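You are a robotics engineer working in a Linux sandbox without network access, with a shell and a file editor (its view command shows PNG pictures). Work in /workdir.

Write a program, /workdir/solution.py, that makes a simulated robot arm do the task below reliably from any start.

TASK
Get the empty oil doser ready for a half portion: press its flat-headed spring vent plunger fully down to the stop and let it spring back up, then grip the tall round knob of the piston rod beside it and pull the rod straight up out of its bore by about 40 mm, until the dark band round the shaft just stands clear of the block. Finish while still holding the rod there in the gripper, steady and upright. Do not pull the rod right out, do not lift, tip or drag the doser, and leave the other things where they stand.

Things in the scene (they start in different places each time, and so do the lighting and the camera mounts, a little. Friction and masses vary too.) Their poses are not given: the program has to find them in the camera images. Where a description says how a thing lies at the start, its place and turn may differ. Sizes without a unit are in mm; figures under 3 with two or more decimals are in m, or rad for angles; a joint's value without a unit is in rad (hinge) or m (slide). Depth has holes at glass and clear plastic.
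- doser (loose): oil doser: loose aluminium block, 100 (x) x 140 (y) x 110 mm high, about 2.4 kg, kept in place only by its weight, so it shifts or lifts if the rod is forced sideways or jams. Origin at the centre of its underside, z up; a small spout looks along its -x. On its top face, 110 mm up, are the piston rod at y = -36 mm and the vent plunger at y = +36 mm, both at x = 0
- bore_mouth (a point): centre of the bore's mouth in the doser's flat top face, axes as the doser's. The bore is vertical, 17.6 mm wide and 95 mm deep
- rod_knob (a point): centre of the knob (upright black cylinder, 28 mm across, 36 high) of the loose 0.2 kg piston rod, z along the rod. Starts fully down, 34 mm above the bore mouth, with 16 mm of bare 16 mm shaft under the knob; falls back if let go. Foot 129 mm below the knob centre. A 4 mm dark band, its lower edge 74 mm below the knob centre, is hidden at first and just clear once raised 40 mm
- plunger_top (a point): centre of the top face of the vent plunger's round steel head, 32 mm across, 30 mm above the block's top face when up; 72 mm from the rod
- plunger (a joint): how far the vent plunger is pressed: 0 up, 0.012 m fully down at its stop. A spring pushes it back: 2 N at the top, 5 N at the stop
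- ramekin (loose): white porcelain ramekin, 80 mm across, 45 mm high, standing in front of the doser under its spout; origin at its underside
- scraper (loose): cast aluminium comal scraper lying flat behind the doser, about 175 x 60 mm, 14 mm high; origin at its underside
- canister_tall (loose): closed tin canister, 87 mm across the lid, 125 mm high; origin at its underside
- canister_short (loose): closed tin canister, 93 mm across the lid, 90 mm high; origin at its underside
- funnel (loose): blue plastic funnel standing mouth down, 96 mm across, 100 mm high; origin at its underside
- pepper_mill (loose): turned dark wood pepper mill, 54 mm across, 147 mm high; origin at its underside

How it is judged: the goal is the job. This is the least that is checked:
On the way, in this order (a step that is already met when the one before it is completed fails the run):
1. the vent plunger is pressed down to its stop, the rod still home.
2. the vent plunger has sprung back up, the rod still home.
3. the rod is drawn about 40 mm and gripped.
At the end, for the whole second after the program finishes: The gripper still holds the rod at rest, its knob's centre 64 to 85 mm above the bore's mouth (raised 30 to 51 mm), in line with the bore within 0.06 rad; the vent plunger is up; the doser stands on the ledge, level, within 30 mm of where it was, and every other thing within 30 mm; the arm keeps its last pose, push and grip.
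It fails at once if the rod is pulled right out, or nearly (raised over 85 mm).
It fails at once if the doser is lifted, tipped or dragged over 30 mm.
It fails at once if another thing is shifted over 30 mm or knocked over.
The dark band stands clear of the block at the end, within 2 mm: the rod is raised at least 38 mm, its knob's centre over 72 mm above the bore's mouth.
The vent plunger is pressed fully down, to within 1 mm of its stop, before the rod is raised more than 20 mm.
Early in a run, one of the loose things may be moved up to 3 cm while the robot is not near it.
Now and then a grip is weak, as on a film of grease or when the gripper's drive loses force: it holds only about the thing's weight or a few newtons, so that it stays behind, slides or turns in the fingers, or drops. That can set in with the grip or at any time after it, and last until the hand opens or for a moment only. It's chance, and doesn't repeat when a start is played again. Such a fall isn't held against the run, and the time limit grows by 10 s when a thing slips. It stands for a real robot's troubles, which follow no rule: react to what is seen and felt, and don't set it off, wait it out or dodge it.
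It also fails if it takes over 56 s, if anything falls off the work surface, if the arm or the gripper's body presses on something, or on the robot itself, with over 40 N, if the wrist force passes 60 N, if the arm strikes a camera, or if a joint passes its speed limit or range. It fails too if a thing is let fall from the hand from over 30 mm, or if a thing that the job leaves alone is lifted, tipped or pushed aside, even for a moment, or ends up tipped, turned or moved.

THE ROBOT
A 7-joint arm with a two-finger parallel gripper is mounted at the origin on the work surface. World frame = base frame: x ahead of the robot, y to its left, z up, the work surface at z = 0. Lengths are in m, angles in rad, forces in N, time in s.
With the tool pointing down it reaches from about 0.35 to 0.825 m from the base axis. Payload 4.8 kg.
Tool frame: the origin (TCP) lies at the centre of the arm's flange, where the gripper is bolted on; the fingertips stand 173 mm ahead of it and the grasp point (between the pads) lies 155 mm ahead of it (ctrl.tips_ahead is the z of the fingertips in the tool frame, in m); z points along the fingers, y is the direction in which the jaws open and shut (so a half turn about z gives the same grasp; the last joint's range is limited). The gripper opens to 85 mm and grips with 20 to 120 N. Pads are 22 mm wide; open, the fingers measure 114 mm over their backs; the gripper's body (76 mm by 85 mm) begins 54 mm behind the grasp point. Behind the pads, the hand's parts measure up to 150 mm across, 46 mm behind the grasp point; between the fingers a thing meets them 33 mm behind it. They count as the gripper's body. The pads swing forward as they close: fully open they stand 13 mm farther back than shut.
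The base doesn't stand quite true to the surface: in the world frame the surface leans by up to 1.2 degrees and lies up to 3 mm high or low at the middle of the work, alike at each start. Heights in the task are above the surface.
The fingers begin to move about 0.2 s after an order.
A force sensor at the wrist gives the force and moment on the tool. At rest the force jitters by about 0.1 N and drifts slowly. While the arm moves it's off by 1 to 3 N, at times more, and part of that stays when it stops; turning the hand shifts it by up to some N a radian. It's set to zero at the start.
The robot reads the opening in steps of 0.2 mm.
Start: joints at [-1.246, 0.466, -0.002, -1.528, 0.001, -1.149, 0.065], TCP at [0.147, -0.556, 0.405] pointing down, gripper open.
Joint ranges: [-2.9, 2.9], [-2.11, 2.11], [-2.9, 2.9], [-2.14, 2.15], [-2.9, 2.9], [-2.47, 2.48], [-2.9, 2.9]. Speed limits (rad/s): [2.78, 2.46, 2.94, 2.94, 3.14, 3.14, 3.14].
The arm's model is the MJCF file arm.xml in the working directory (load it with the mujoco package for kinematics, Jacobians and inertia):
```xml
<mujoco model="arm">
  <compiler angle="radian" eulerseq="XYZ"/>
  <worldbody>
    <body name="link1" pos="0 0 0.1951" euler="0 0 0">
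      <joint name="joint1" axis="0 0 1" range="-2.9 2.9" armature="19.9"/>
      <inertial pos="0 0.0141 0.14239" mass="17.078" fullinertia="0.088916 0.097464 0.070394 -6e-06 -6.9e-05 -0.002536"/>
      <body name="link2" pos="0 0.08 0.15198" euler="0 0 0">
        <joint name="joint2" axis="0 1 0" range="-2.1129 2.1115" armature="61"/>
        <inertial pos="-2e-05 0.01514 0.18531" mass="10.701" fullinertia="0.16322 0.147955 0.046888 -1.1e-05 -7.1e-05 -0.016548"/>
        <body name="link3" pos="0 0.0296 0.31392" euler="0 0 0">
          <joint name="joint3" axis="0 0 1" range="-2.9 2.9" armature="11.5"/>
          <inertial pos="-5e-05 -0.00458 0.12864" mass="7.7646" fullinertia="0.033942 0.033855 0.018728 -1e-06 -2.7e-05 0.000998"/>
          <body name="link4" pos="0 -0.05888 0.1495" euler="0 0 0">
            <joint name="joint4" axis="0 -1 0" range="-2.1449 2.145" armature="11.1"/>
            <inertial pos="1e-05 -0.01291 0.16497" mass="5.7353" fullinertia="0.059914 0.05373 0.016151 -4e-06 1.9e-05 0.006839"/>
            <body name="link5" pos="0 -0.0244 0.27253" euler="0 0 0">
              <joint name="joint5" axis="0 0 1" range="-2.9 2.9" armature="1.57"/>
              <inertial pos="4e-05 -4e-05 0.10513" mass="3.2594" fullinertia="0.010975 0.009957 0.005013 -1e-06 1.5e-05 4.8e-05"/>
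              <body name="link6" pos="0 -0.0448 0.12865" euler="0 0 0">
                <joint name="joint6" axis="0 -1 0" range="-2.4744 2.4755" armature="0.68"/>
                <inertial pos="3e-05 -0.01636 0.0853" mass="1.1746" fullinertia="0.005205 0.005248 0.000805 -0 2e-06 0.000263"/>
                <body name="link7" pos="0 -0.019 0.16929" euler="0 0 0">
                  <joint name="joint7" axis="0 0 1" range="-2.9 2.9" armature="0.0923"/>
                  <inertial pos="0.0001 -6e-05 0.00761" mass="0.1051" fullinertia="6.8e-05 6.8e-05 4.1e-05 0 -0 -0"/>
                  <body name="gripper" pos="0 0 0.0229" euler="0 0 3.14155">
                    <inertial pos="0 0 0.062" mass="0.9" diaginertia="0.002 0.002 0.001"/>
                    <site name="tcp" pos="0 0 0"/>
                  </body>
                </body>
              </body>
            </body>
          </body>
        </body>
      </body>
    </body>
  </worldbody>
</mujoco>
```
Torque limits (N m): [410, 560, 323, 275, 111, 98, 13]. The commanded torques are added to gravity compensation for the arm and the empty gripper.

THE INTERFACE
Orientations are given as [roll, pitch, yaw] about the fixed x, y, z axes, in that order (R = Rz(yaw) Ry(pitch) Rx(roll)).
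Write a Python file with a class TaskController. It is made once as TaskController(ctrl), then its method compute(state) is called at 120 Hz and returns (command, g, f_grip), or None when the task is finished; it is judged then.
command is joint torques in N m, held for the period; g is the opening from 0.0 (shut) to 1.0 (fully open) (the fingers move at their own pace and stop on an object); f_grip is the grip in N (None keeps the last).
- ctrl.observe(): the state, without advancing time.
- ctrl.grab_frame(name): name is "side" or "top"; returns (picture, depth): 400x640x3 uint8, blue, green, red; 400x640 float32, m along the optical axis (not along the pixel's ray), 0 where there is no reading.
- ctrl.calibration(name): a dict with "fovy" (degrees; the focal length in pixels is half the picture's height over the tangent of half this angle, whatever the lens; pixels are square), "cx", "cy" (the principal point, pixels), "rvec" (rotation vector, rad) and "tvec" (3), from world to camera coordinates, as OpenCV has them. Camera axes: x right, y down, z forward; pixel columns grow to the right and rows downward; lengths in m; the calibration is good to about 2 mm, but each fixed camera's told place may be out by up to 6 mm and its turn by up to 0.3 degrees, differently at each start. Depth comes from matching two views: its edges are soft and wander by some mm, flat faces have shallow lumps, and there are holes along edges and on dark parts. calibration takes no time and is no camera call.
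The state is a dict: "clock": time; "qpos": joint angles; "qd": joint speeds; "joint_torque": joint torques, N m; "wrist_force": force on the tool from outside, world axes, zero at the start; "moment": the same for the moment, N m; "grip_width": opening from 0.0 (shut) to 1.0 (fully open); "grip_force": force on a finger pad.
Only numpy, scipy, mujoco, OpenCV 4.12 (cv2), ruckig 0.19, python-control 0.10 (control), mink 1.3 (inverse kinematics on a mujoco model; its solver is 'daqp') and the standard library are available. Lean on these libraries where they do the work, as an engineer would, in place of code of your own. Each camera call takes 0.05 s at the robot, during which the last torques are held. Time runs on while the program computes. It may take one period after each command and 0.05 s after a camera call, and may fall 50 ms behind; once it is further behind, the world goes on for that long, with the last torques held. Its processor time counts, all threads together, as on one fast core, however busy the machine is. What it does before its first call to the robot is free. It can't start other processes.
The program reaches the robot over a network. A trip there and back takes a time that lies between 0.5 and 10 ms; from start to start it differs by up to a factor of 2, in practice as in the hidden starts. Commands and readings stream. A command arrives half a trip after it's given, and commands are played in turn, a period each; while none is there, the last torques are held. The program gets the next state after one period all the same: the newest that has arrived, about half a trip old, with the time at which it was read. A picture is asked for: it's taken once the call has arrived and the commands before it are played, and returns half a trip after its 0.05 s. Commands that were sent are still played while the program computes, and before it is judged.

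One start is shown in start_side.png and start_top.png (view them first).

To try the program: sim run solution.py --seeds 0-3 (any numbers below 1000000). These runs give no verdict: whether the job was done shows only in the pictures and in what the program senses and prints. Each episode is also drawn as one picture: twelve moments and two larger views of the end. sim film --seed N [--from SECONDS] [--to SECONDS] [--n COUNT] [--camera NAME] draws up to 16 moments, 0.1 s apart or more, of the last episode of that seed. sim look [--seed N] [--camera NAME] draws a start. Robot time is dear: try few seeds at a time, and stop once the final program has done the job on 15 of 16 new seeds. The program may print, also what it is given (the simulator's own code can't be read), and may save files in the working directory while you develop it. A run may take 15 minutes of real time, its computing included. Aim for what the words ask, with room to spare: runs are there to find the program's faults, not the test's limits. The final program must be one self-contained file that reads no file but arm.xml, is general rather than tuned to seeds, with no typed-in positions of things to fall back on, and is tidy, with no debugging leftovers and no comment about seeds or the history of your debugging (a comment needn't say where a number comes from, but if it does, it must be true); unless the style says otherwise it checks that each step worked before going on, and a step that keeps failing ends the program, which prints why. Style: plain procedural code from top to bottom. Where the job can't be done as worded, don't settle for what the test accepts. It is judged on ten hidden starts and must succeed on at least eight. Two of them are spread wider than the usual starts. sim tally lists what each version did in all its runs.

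View /workdir/start_side.png

View /workdir/start_top.png

```bash
cd /workdir; ls -la; cat arm.xml | head -5; sim --help; sim run --help; sim look --help; nproc
```

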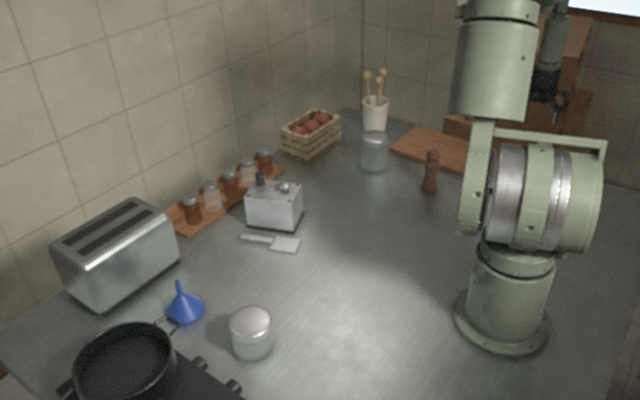

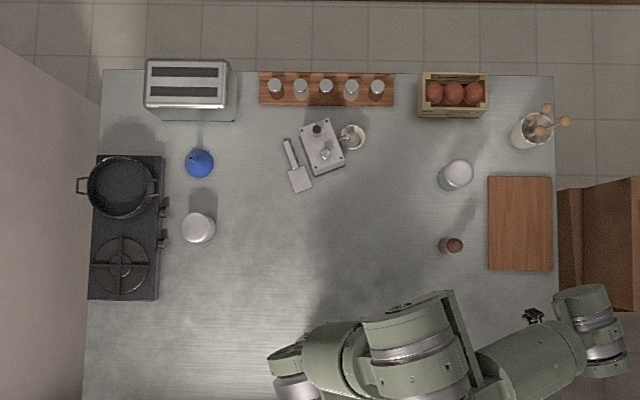

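```text
total 704
drwxr-xr-x  3 agent agent   4096 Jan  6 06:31 .
drwxr-xr-x 23 root  root    4096 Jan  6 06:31 ..
-rw-r--r--  1 agent agent   2418 Jan  1  1970 arm.xml
drwxr-xr-x  2 agent agent   4096 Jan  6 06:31 pics
-rw-r--r--  1 agent agent 327805 Jan  1  1970 start_side.png
-rw-r--r--  1 agent agent 371678 Jan  1  1970 start_top.png
<mujoco model="arm">
  <compiler angle="radian" eulerseq="XYZ"/>
  <worldbody>
    <body name="link1" pos="0 0 0.1951" euler="0 0 0">
      <joint name="joint1" axis="0 0 1" range="-2.9 2.9" armature="19.9"/>
usage: sim [-h] {run,look,film,tally} ...

positional arguments:
  {run,look,film,tally}

options:
  -h, --help            show this help message and exit
usage: sim run [-h] [--seeds SEEDS] [--film] program

positional arguments:
  program

options:
  -h, --help     show this help message and exit
  --seeds SEEDS
  --film
usage: sim look [-h] [--seed SEED] [--camera CAMERA]

options:
  -h, --help       show this help message and exit
  --seed SEED
  --camera CAMERA
4
```

```bash
cd /workdir; mkdir -p data; cat > capture.py <<'E'
import numpy as np, pickle, time
class TaskController:
    def __init__(s, ctrl):
        s.c=ctrl
    def compute(s, st):
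        c=s.c
        d={'st':st,'tips':c.tips_ahead}
        for n in ('top','side'):
            d[n]=[c.grab_frame(n) for i in range(4)]
            d[n+'_cal']=c.calibration(n)
        d['st2']=c.observe()
        pickle.dump(d,open('data/cap_%d.pkl'%(time.time()*1000),'wb'))
        print(st, d['st2'], d['top_cal'], d['side_cal'], d['tips'], [a for a in dir(c) if a[0]!='_'])
        return None
E
time sim run capture.py --seeds 0-5; ls -la data pics
```

```text
seed 0: ran (1.72 s)
  peaks (forces smoothed over 0.04 s; joint_speed as a share of its limit): {'wrist_N': 0.04, 'joint_speed': 0.0}
  printed:
    {'clock': 0.0, 'qpos': array([-1.24561878e+00,  4.66218782e-01, -1.51576476e-03, -1.52818465e+00,
            8.59941101e-04, -1.14871869e+00,  6.46145624e-02]), 'qd': array([-9.91647285e-04, -4.11095081e-04, -8.17651642e-04, -3.24313986e-05,
            4.65800578e-04,  1.51872463e-03,  1.49617043e-04]), 'joint_torque': array([ 7.60009316e-01, -7.43619715e+01, -4.38130719e+00,  2.71683238e+01,
           -1.18808248e+00, -2.62041833e-02,  3.90669456e-03]), 'wrist_force': array([0., 0., 0.]), 'moment': array([-0.00164917, -0.00106674, -0.00248061]), 'grip_force': 0.0, 'grip_width': 1.0} {'clock': 0.4167, 'qpos': array([-1.24561688e+00,  4.66219519e-01, -1.52708122e-03, -1.52818325e+00,
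            8.71321907e-04, -1.14869139e+00,  6.45927121e-02]), 'qd': array([-9.17946626e-04, -6.58937260e-04, -2.60445549e-05, -1.06023750e-03,
           -2.00392564e-04,  8.37739956e-04,  4.49907885e-04]), 'joint_torque': array([ 7.65878445e-01, -7.44760688e+01, -4.39056550e+00,  2.71868337e+01,
           -1.18655293e+00, -2.73539943e-02,  3.04624902e-03]), 'wrist_force': array([-0.12202658,  0.01471181, -0.04503774]), 'moment': array([ 0.00390289, -0.00249094, -0.00078667]), 'grip_force': 0.0, 'grip_width': 1.0} {'fovy': 43.72044757651836, 'cx': 322.18743641852694, 'cy': 200.55034533205676, 'rvec': array([ 2.18072681, -2.15564004,  0.12936736]), 'tvec': array([-0.01639235,  0.53006954,  1.57751599])} {'fovy': 41.84286506513461, 'cx': 322.1138605923809, 'cy': 198.30624359711445, 'rvec': array([ 0.82987688, -2.44018352,  1.2308287 ]), 'tvec': array([0.4091768 , 0.27924242, 1.21570397])} 0.1734 ['IKError', 'calibration', 'grab_frame', 'observe', 'tips_ahead']
seed 1: ran (1.72 s)
  peaks (forces smoothed over 0.04 s; joint_speed as a share of its limit): {'wrist_N': 0.04, 'joint_speed': 0.0}
  printed:
    {'clock': 0.0, 'qpos': array([-1.24560936e+00,  4.66227418e-01, -1.52890711e-03, -1.52819403e+00,
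            8.62603213e-04, -1.14869376e+00,  6.45959355e-02]), 'qd': array([-8.47596334e-04, -4.52572419e-05,  1.06177279e-03,  8.19766964e-04,
            5.89454885e-04,  7.70987732e-04,  4.31839113e-04]), 'joint_torque': array([ 7.60576685e-01, -7.43577497e+01, -4.37927763e+00,  2.71733493e+01,
           -1.18432178e+00, -2.45827277e-02,  3.84059299e-03]), 'wrist_force': array([0., 0., 0.]), 'moment': array([ 0.00244789, -0.00560067,  0.00165701]), 'grip_force': 0.0, 'grip_width': 1.0} {'clock': 0.4167, 'qpos': array([-1.24560031e+00,  4.66212960e-01, -1.54052407e-03, -1.52819962e+00,
            8.62854630e-04, -1.14869802e+00,  6.46088891e-02]), 'qd': array([ 4.65842973e-05,  4.51721244e-04,  7.33407615e-04,  5.65060186e-04,
           -3.59184326e-04,  4.96078061e-04, -7.00381526e-04]), 'joint_torque': array([ 7.68407319e-01, -7.44689588e+01, -4.37853503e+00,  2.71849694e+01,
           -1.18229530e+00, -2.62186664e-02, -3.38158260e-03]), 'wrist_force': array([ 0.17329123,  0.18224203, -0.1060476 ]), 'moment': array([-0.00183867,  0.00189043, -0.00767717]), 'grip_force': 0.0, 'grip_width': 1.0} {'fovy': 43.72044757651836, 'cx': 322.18743641852694, 'cy': 200.55034533205676, 'rvec': array([ 2.19210382, -2.15741124,  0.15321097]), 'tvec': array([-0.026405  ,  0.53265064,  1.55762939])} {'fovy': 41.84286506513461, 'cx': 322.1138605923809, 'cy': 198.30624359711445, 'rvec': array([ 0.81178481, -2.45321132,  1.24007953]), 'tvec': array([0.40360069, 0.28049078, 1.20994606])} 0.1734 ['IKError', 'calibration', 'grab_frame', 'observe', 'tips_ahead']
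seed 2: ran (1.71 s)
  peaks (forces smoothed over 0.04 s; joint_speed as a share of its limit): {'wrist_N': 0.03, 'joint_speed': 0.0}
  printed:
    {'clock': 0.0, 'qpos': array([-1.24559668e+00,  4.66227741e-01, -1.52284609e-03, -1.52818553e+00,
            8.52350329e-04, -1.14868620e+00,  6.46022159e-02]), 'qd': array([ 0.00060752,  0.00034778,  0.00058853, -0.00075059,  0.00046785,
            0.00026835,  0.00012733]), 'joint_torque': array([ 7.59933153e-01, -7.43616248e+01, -4.38558740e+00,  2.71682777e+01,
           -1.18692588e+00, -2.59176577e-02, -6.59817427e-04]), 'wrist_force': array([0., 0., 0.]), 'moment': array([ 0.00061649,  0.00321629, -0.00175171]), 'grip_force': 0.0, 'grip_width': 1.0} {'clock': 0.4083, 'qpos': array([-1.24561878e+00,  4.66221372e-01, -1.52418393e-03, -1.52818646e+00,
            8.66524147e-04, -1.14869332e+00,  6.46009519e-02]), 'qd': array([ 5.30576447e-04,  3.07913540e-04, -1.46214685e-04,  1.05636223e-03,
            2.17620023e-05, -2.54468710e-04, -3.15936760e-04]), 'joint_torque': array([ 7.66454408e-01, -7.44766088e+01, -4.38306725e+00,  2.71868978e+01,
           -1.18124578e+00, -3.15029212e-02, -1.89157364e-04]), 'wrist_force': array([-0.04870973,  0.05154473,  0.01172067]), 'moment': array([-0.00165631,  0.00270009,  0.00725983]), 'grip_force': 0.0, 'grip_width': 1.0} {'fovy': 43.72044757651836, 'cx': 322.18743641852694, 'cy': 200.55034533205676, 'rvec': array([ 2.15955446, -2.15645726,  0.10251336]), 'tvec': array([0.01671459, 0.52348092, 1.56178315])} {'fovy': 41.84286506513461, 'cx': 322.1138605923809, 'cy': 198.30624359711445, 'rvec': array([ 0.86149063, -2.42683285,  1.24932042]), 'tvec': array([0.41094579, 0.30171   , 1.21874422])} 0.1734 ['IKError', 'calibration', 'grab_frame', 'observe', 'tips_ahead']
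seed 3: ran (1.72 s)
  peaks (forces smoothed over 0.04 s; joint_speed as a share of its limit): {'wrist_N': 0.04, 'joint_speed': 0.0}
  printed:
    {'clock': 0.0, 'qpos': array([-1.24560582e+00,  4.66226045e-01, -1.53225854e-03, -1.52818660e+00,
            8.75286666e-04, -1.14869873e+00,  6.46051875e-02]), 'qd': array([ 9.33133912e-05,  5.42199348e-04, -1.96220175e-04, -5.21231637e-04,
           -9.40626592e-06, -5.76129462e-04, -1.12985876e-06]), 'joint_torque': array([ 7.64219350e-01, -7.43598220e+01, -4.38338326e+00,  2.71644222e+01,
           -1.18703564e+00, -2.34672364e-02,  4.72169449e-03]), 'wrist_force': array([0., 0., 0.]), 'moment': array([-0.00162918, -0.00226485, -0.00346335]), 'grip_force': 0.0, 'grip_width': 1.0} {'clock': 0.4167, 'qpos': array([-1.24561883e+00,  4.66238196e-01, -1.53161938e-03, -1.52818250e+00,
            8.53497904e-04, -1.14871334e+00,  6.46047214e-02]), 'qd': array([-0.00049906, -0.00021662,  0.00047977,  0.00029924,  0.00037427,
           -0.00026328,  0.00081888]), 'joint_torque': array([ 7.66228945e-01, -7.44701550e+01, -4.38323276e+00,  2.71844762e+01,
           -1.18659410e+00, -1.96144260e-02,  1.02007789e-03]), 'wrist_force': array([-0.09698756,  0.09574364, -0.04051098]), 'moment': array([-0.00403684,  0.01018719, -0.00207473]), 'grip_force': 0.0, 'grip_width': 1.0} {'fovy': 43.72044757651836, 'cx': 322.18743641852694, 'cy': 200.55034533205676, 'rvec': array([ 2.19963845, -2.16653158,  0.09372037]), 'tvec': array([-0.02519263,  0.5085735 ,  1.60685771])} {'fovy': 41.84286506513461, 'cx': 322.1138605923809, 'cy': 198.30624359711445, 'rvec': array([ 0.84878459, -2.45198777,  1.23210874]), 'tvec': array([0.41516748, 0.27040929, 1.2154492 ])} 0.1734 ['IKError', 'calibration', 'grab_frame', 'observe', 'tips_ahead']
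seed 4: ran (1.72 s)
  peaks (forces smoothed over 0.04 s; joint_speed as a share of its limit): {'wrist_N': 0.04, 'joint_speed': 0.0}
  printed:
    {'clock': 0.0, 'qpos': array([-1.24560714e+00,  4.66227815e-01, -1.52550722e-03, -1.52817905e+00,
            8.64569016e-04, -1.14869937e+00,  6.45847373e-02]), 'qd': array([-2.91376168e-04, -4.40568638e-04, -4.54063613e-04,  1.99894536e-04,
            3.68404719e-04, -1.74078639e-04, -3.68397865e-06]), 'joint_torque': array([ 7.61448209e-01, -7.43650415e+01, -4.38492603e+00,  2.71690519e+01,
           -1.18895617e+00, -2.03597831e-02, -1.68254073e-03]), 'wrist_force': array([0., 0., 0.]), 'moment': array([ 0.00643289, -0.00462037,  0.00690819]), 'grip_force': 0.0, 'grip_width': 1.0} {'clock': 0.4167, 'qpos': array([-1.24560819e+00,  4.66237097e-01, -1.52075378e-03, -1.52818607e+00,
            8.64902178e-04, -1.14869493e+00,  6.45955364e-02]), 'qd': array([5.03342772e-04, 8.02932340e-04, 3.81968863e-04, 2.05419428e-04,
           7.27188440e-05, 1.49583030e-04, 1.65035151e-04]), 'joint_torque': array([ 7.67181220e-01, -7.44835552e+01, -4.38426621e+00,  2.71800717e+01,
           -1.18513487e+00, -2.92976178e-02,  6.17375419e-03]), 'wrist_force': array([-0.03218864,  0.00580623,  0.04636168]), 'moment': array([-0.00269424, -0.0004664 , -0.00151336]), 'grip_force': 0.0, 'grip_width': 1.0} {'fovy': 43.72044757651836, 'cx': 322.18743641852694, 'cy': 200.55034533205676, 'rvec': array([ 2.13821527, -2.19655168,  0.12742519]), 'tvec': array([-0.00493346,  0.54664277,  1.58145377])} {'fovy': 41.84286506513461, 'cx': 322.1138605923809, 'cy': 198.30624359711445, 'rvec': array([ 0.82921135, -2.42957507,  1.22866291]), 'tvec': array([0.42079943, 0.2722006 , 1.2161168 ])} 0.1734 ['IKError', 'calibration', 'grab_frame', 'observe', 'tips_ahead']
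seed 5: ran (1.72 s)
  peaks (forces smoothed over 0.04 s; joint_speed as a share of its limit): {'wrist_N': 0.04, 'joint_speed': 0.0}
  printed:
    {'clock': 0.0, 'qpos': array([-1.24560511e+00,  4.66217822e-01, -1.52795761e-03, -1.52820098e+00,
            8.66359219e-04, -1.14871121e+00,  6.45818830e-02]), 'qd': array([-4.89731250e-04, -8.76331385e-04,  2.97737538e-04, -4.77877408e-05,
            4.24807711e-04, -1.21917311e-03, -5.74824617e-04]), 'joint_torque': array([ 7.63209099e-01, -7.43660669e+01, -4.38105671e+00,  2.71624789e+01,
           -1.18971800e+00, -2.69661275e-02,  5.62953516e-03]), 'wrist_force': array([0., 0., 0.]), 'moment': array([-0.00054365,  0.00145519,  0.00233268]), 'grip_force': 0.0, 'grip_width': 1.0} {'clock': 0.4167, 'qpos': array([-1.24560784e+00,  4.66214747e-01, -1.52264054e-03, -1.52819386e+00,
            8.66634787e-04, -1.14868491e+00,  6.45965435e-02]), 'qd': array([-0.00037296, -0.00039301,  0.00027001,  0.00029216, -0.00074168,
           -0.00135239, -0.00019476]), 'joint_torque': array([ 7.66400192e-01, -7.44760291e+01, -4.37980943e+00,  2.71807976e+01,
           -1.18579577e+00, -2.73755794e-02,  1.24850092e-03]), 'wrist_force': array([ 0.02286581,  0.07290727, -0.08070232]), 'moment': array([ 0.00117138, -0.00174487, -0.00845522]), 'grip_force': 0.0, 'grip_width': 1.0} {'fovy': 43.72044757651836, 'cx': 322.18743641852694, 'cy': 200.55034533205676, 'rvec': array([ 2.16740965, -2.18082257,  0.12795403]), 'tvec': array([-0.01703565,  0.52431675,  1.59389308])} {'fovy': 41.84286506513461, 'cx': 322.1138605923809, 'cy': 198.30624359711445, 'rvec': array([ 0.80854957, -2.45284652,  1.21788445]), 'tvec': array([0.41196094, 0.27643602, 1.22345476])} 0.1734 ['IKError', 'calibration', 'grab_frame', 'observe', 'tips_ahead']
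6 run
data:
total 84032
drwxr-xr-x 2 agent agent     4096 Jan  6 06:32 .
drwxr-xr-x 4 agent agent     4096 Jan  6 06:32 ..
-rw-r--r-- 1 agent agent 14338242 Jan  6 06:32 cap_1799217136252.pkl
-rw-r--r-- 1 agent agent 14338242 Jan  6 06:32 cap_1799217136316.pkl
-rw-r--r-- 1 agent agent 14338242 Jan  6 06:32 cap_1799217136716.pkl
-rw-r--r-- 1 agent agent 14338242 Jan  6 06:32 cap_1799217136842.pkl
-rw-r--r-- 1 agent agent 14338242 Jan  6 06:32 cap_1799217142091.pkl
-rw-r--r-- 1 agent agent 14338242 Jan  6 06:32 cap_1799217142262.pkl

pics:
total 8
drwxr-xr-x 2 agent agent 4096 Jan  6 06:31 .
drwxr-xr-x 4 agent agent 4096 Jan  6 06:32 ..

real	0m14.154s
user	0m0.047s
sys	0m0.000s
```

```bash
cd /workdir; cat > dv.py <<'E'
import numpy as np, pickle, glob, cv2
def load(): return [pickle.load(open(f,'rb')) for f in sorted(glob.glob('data/cap_*.pkl'))]
def cloud(depth,cal):
    f=200/np.tan(np.radians(cal['fovy'])/2)
    v,u=np.mgrid[:400,:640]
    P=np.stack([(u-cal['cx'])/f*depth,(v-cal['cy'])/f*depth,depth],-1)
    R=cv2.Rodrigues(cal['rvec'])[0]
    return (P-cal['tvec'])@R
if __name__=='__main__':
    D=load(); rows=[]
    for d in D:
        im=np.mean([f[0] for f in d['top']],0).astype(np.uint8)
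        W=cloud(d['top'][0][1],d['top_cal'])
        h=cv2.applyColorMap(np.clip((W[...,2]+.02)/.2*255,0,255).astype(np.uint8),cv2.COLORMAP_TURBO); h[d['top'][0][1]==0]=0
        rows.append(np.hstack([im[40:320],h[40:320]]))
        for n in ('top','side'):
            R=cv2.Rodrigues(d[n+'_cal']['rvec'])[0]; print(n,-R.T@d[n+'_cal']['tvec'])
    cv2.imwrite('pics/a.png',np.vstack(rows))
E
python3 dv.py
```

View /workdir/pics/a.png

```text
top [ 0.34935929 -0.00611198  1.60977918]
side [-0.16223184  0.90320985  0.95033449]
top [0.35228141 0.00201602 1.62655859]
side [-0.16373254  0.89483124  0.94647073]
top [ 0.37846083 -0.00934352  1.64254482]
side [-0.1463591   0.90527571  0.93907235]
top [0.35153212 0.0225348  1.60827255]
side [-0.14727956  0.89222966  0.94221708]
top [ 0.36836443 -0.00643459  1.6322086 ]
side [-0.17075359  0.90369551  0.94036325]
top [0.3555602  0.00185995 1.63989845]
side [-0.15722389  0.89194272  0.96056705]
```

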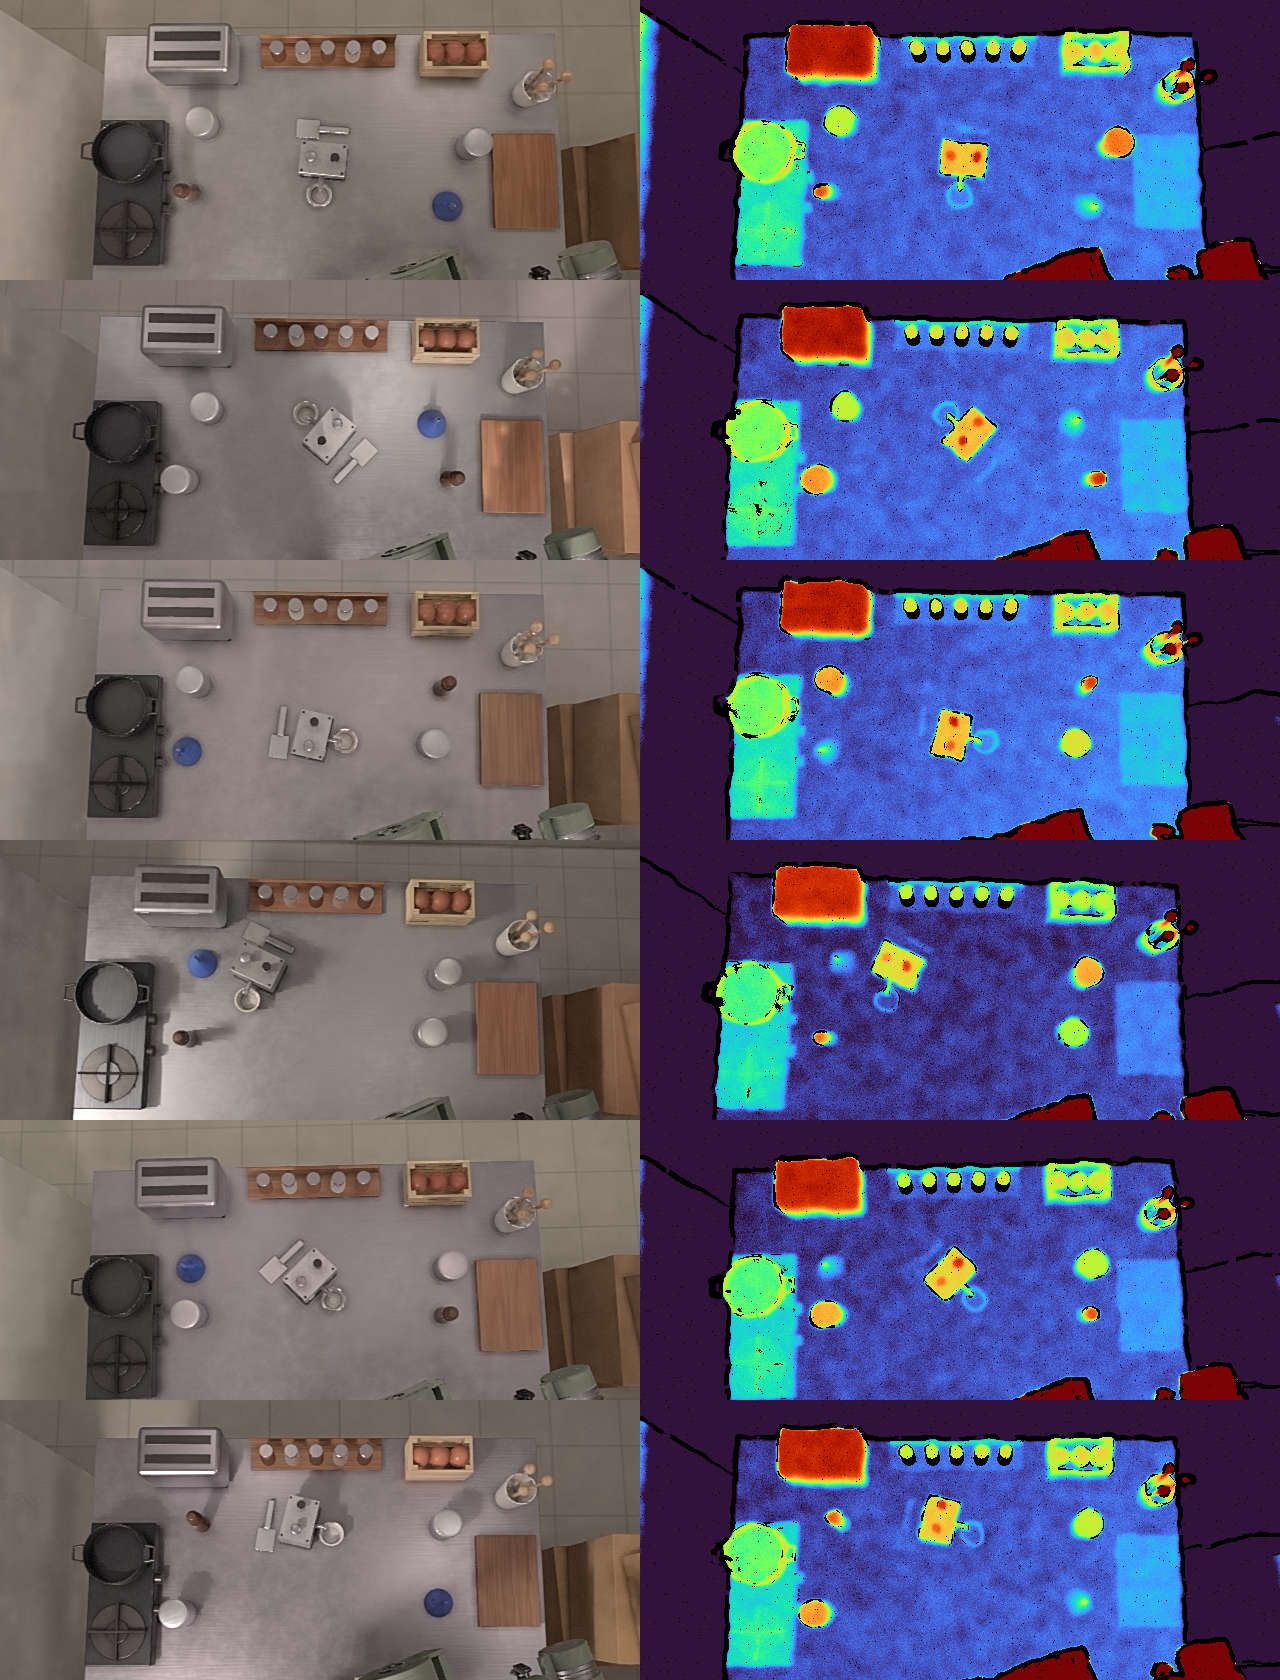

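```bash
cd /workdir; cat > z.py <<'E'
from dv import *
D=load(); rows=[]
C=[(323,199),(329,195),(314,214),(258,165),(311,194),(300,160)]
for d,(u,v) in zip(D,C):
    W=cloud(d['top'][0][1],d['top_cal']); p=np.median(W[v-3:v+3,u-3:u+3].reshape(-1,3),0); print(p)
    r=[]
    for n in('top','side'):
        c=d[n+'_cal']; f=200/np.tan(np.radians(c['fovy'])/2)
        q=cv2.Rodrigues(c['rvec'])[0]@p+c['tvec']; uu,vv=int(q[0]/q[2]*f+c['cx']),int(q[1]/q[2]*f+c['cy'])
        im=np.mean([f[0] for f in d[n]],0).astype(np.uint8)
        dep=np.array([f[1] for f in d[n]]); dm=dep.sum(0)/np.maximum((dep>0).sum(0),1)
        W=cloud(dm,c)
        h=cv2.applyColorMap(np.clip((W[...,2]-.07)/.11*255,0,255).astype(np.uint8),cv2.COLORMAP_TURBO); h[dm==0]=0
        for a in(im,h): r.append(cv2.resize(a[vv-40:vv+40,uu-40:uu+40],None,fx=4,fy=4,interpolation=cv2.INTER_NEAREST))
    rows.append(np.hstack(r))
cv2.imwrite('pics/a.png',np.vstack(rows))
E
python3 z.py
```

View /workdir/pics/a.png

```text
[0.52100261 0.01526983 0.10866602]
[ 0.53975754 -0.0287627   0.11244492]
[0.46120929 0.00761451 0.11399246]
[0.63215878 0.18332039 0.10140861]
[0.56046456 0.01647613 0.10222588]
[0.64337919 0.05067211 0.10777007]
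```

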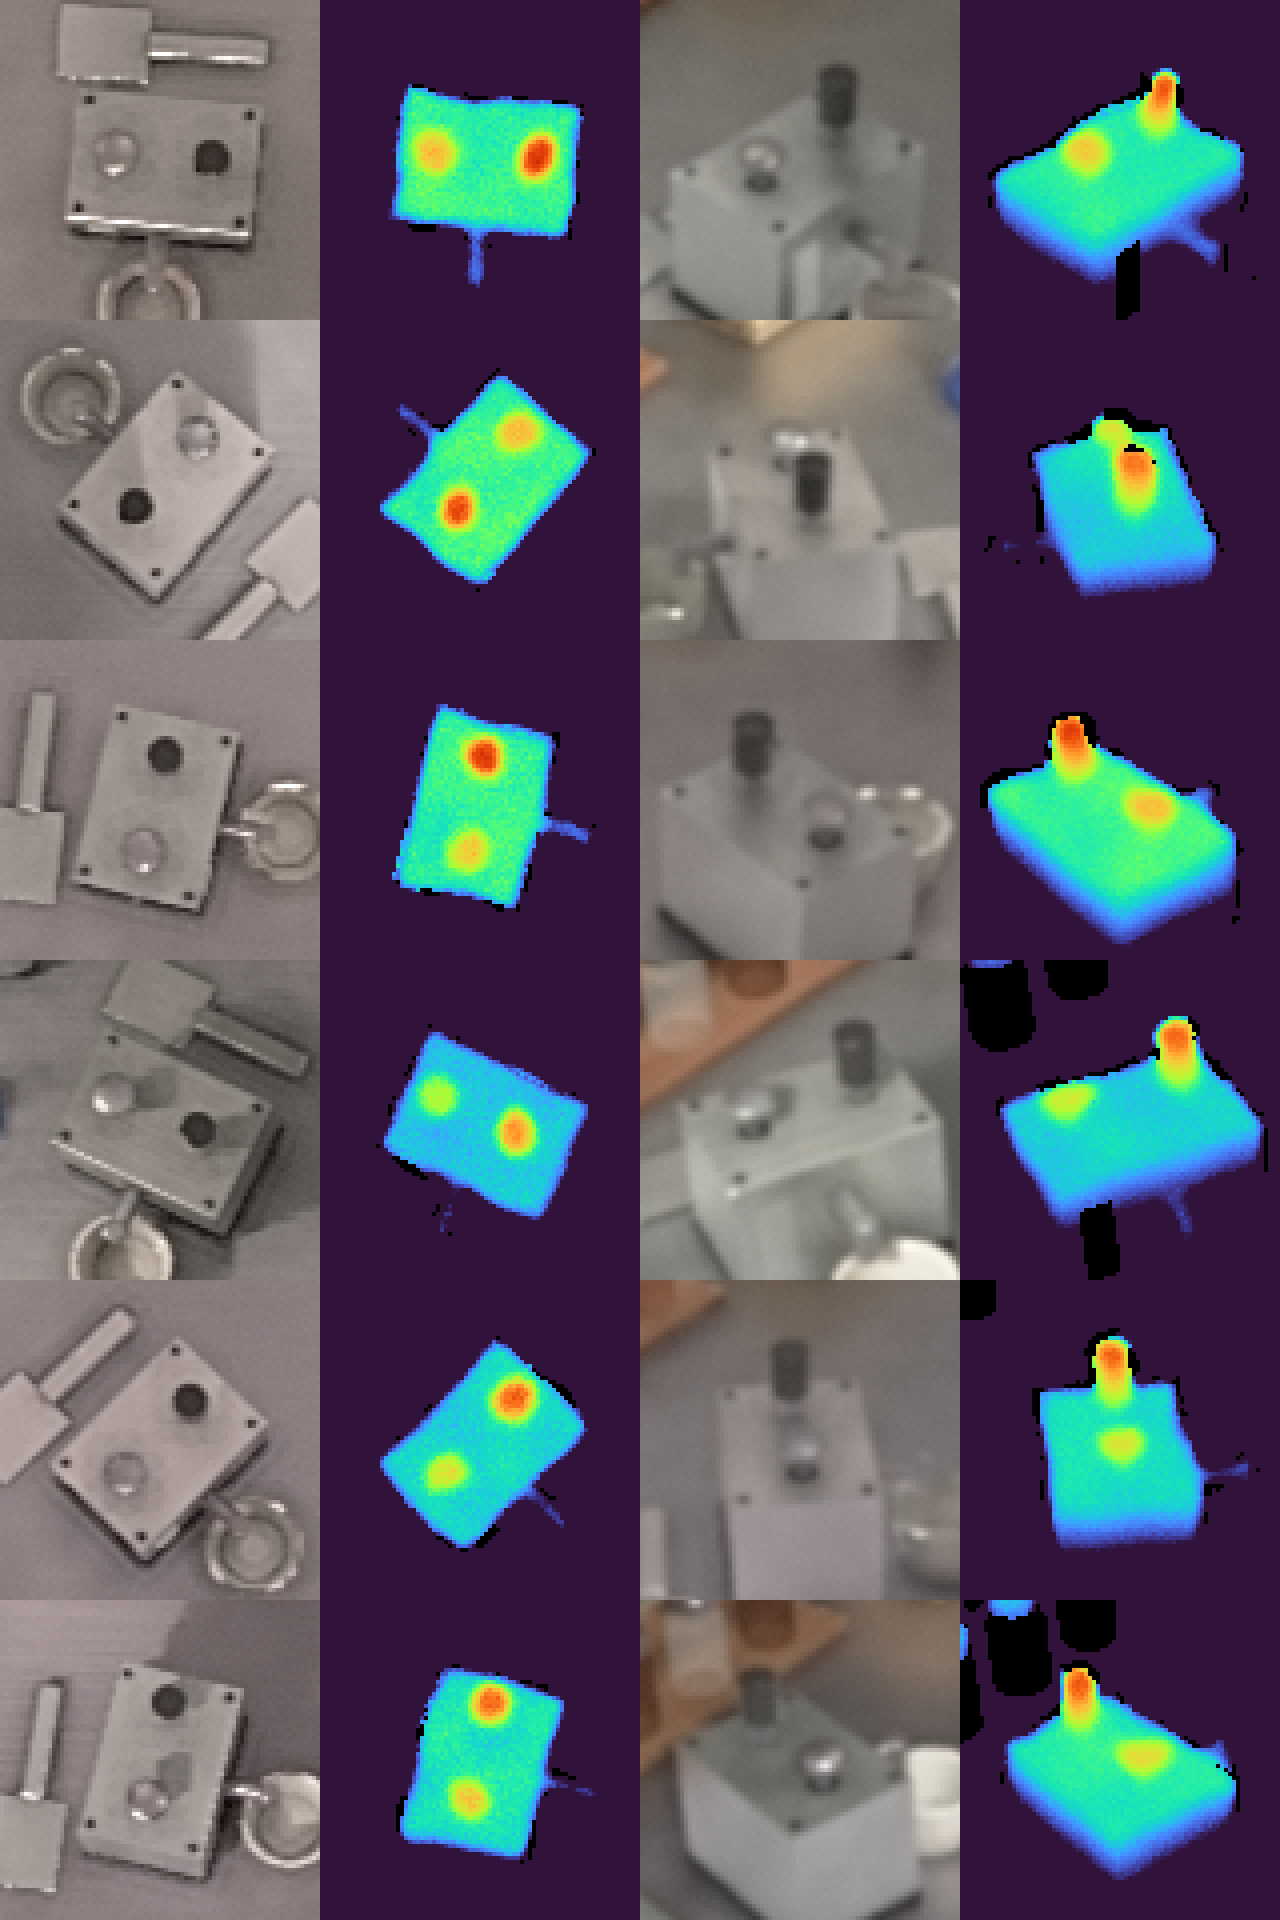

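```bash
cd /workdir; cat > p.py <<'E'
from dv import *
D=load()
for d in D:
    out=[]
    for n in('top','side'):
        dep=np.array([f[1] for f in d[n]]); 
        W=cloud(dep[0],d[n+'_cal'])
        m=(dep[0]>0)&(W[...,0]>.3)&(W[...,0]<.75)&(abs(W[...,1])<.4)&(abs(W[...,2])<.03)
        P=W[m]; A=np.c_[P[:,0]-.55,P[:,1],np.ones(len(P))]; k=np.ones(len(P),bool)
        for t in(.01,.006,.004,.004):
            c=np.linalg.lstsq(A[k],P[k,2],rcond=None)[0]; k=abs(A@c-P[:,2])<t
        ok=m&(dep>0).all(0)
        out.append((np.round(c*1000,1),round(np.std((A@c-P[:,2])[k])*1000,2),round(dep[:,ok].std(0).mean()*1000,2)))
    print(out)
import mujoco
m=mujoco.MjModel.from_xml_path('arm.xml'); dd=mujoco.MjData(m); dd.qpos[:]=D[0]['st']['qpos']; mujoco.mj_forward(m,dd)
print(dd.qfrc_bias, D[0]['st']['joint_torque'], dd.site_xmat.reshape(3,3), dd.site_xpos)
M=np.zeros((7,7)); mujoco.mj_fullM(m,M,dd.qM) if hasattr(dd,'qM') else None; print(np.diag(M), mujoco.__version__)
E
python3 p.py
```

```text
[(array([-5.3, -6.1,  1.8]), np.float64(2.19), np.float32(3.25)), (array([-1.5, -7.3, -1.2]), np.float64(2.06), np.float32(3.01))]
[(array([-10.8,  -7.6,   3.1]), np.float64(2.19), np.float32(3.3)), (array([-9.6, -8.2, -9.3]), np.float64(2.05), np.float32(3.08))]
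[(array([-10.7, -14.2,   2.1]), np.float64(2.19), np.float32(3.35)), (array([ -6.2, -12.5,   2.4]), np.float64(2.05), np.float32(2.89))]
[(array([-5.6, -3.6, -9.8]), np.float64(2.2), np.float32(3.32)), (array([-8.3, -9. , -6.6]), np.float64(2.03), np.float32(2.93))]
[(array([-9.2, -6.3, -5.2]), np.float64(2.18), np.float32(3.35)), (array([-8.8, -8.2, -3.3]), np.float64(2.02), np.float32(2.99))]
[(array([-5.1, -6.5, -1.6]), np.float64(2.21), np.float32(3.36)), (array([-4.5, -8. , -0.3]), np.float64(2.03), np.float32(3.0))]
[ 0.00000000e+00 -7.39974995e+01 -4.59048074e+00  2.72828142e+01
 -1.21683714e+00 -5.58817084e-03  9.28416914e-08] [ 7.59933153e-01 -7.43616248e+01 -4.38558740e+00  2.71682777e+01
 -1.18692588e+00 -2.59176577e-02 -6.59817427e-04] [[ 2.56045568e-01 -9.66664634e-01 -3.91136987e-04]
 [-9.66663535e-01 -2.56045867e-01  1.45751508e-03]
 [-1.50907729e-03  4.90758495e-06 -9.99998861e-01]] [[ 0.14716302 -0.55562694  0.40399168]]
Traceback (most recent call last):
  File "/workdir/p.py", line 18, in <module>
    M=np.zeros((7,7)); mujoco.mj_fullM(m,M,dd.qM) if hasattr(dd,'qM') else None; print(np.diag(M), mujoco.__version__)
                       ~~~~~~~~~~~~~~~^^^^^^^^^^^
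TypeError: mj_fullM(): incompatible function arguments. The following argument types are supported:
    1. (m: mujoco._structs.MjModel, d: mujoco._structs.MjData, dst: typing.Annotated[numpy.typing.NDArray[numpy.float64], "[m, n]", "flags.writeable", "flags.c_contiguous"]) -> None

Invoked with: <mujoco._structs.MjModel object at 0x7f30a0d068f0>, array([[0., 0., 0., 0., 0., 0., 0.],
       [0., 0., 0., 0., 0., 0., 0.],
       [0., 0., 0., 0., 0., 0., 0.],
       [0., 0., 0., 0., 0., 0., 0.],
       [0., 0., 0., 0., 0., 0., 0.],
       [0., 0., 0., 0., 0., 0., 0.],
       [0., 0., 0., 0., 0., 0., 0.]]), array([ 2.31568671e+01,  6.65280722e+01, -5.97238858e-01,  1.27998927e+01,
        4.49801225e-01,  1.67756140e+00,  1.23270159e+01,  3.26981491e-02,
       -1.14262267e+00,  1.48995200e-03,  1.64810286e+00, -6.35946136e-02,
        1.59140263e-01,  6.63738878e-02,  1.77103896e-01,  7.57302756e-01,
       -9.08161569e-03,  1.34426748e-01,  4.55853907e-02,  9.60083157e-03,
        1.28896601e-02,  9.33410014e-02, -9.93178265e-07,  4.28388934e-04,
       -2.72123682e-06, -9.26105262e-04, -3.10513119e-07, -1.03495891e-03])
```

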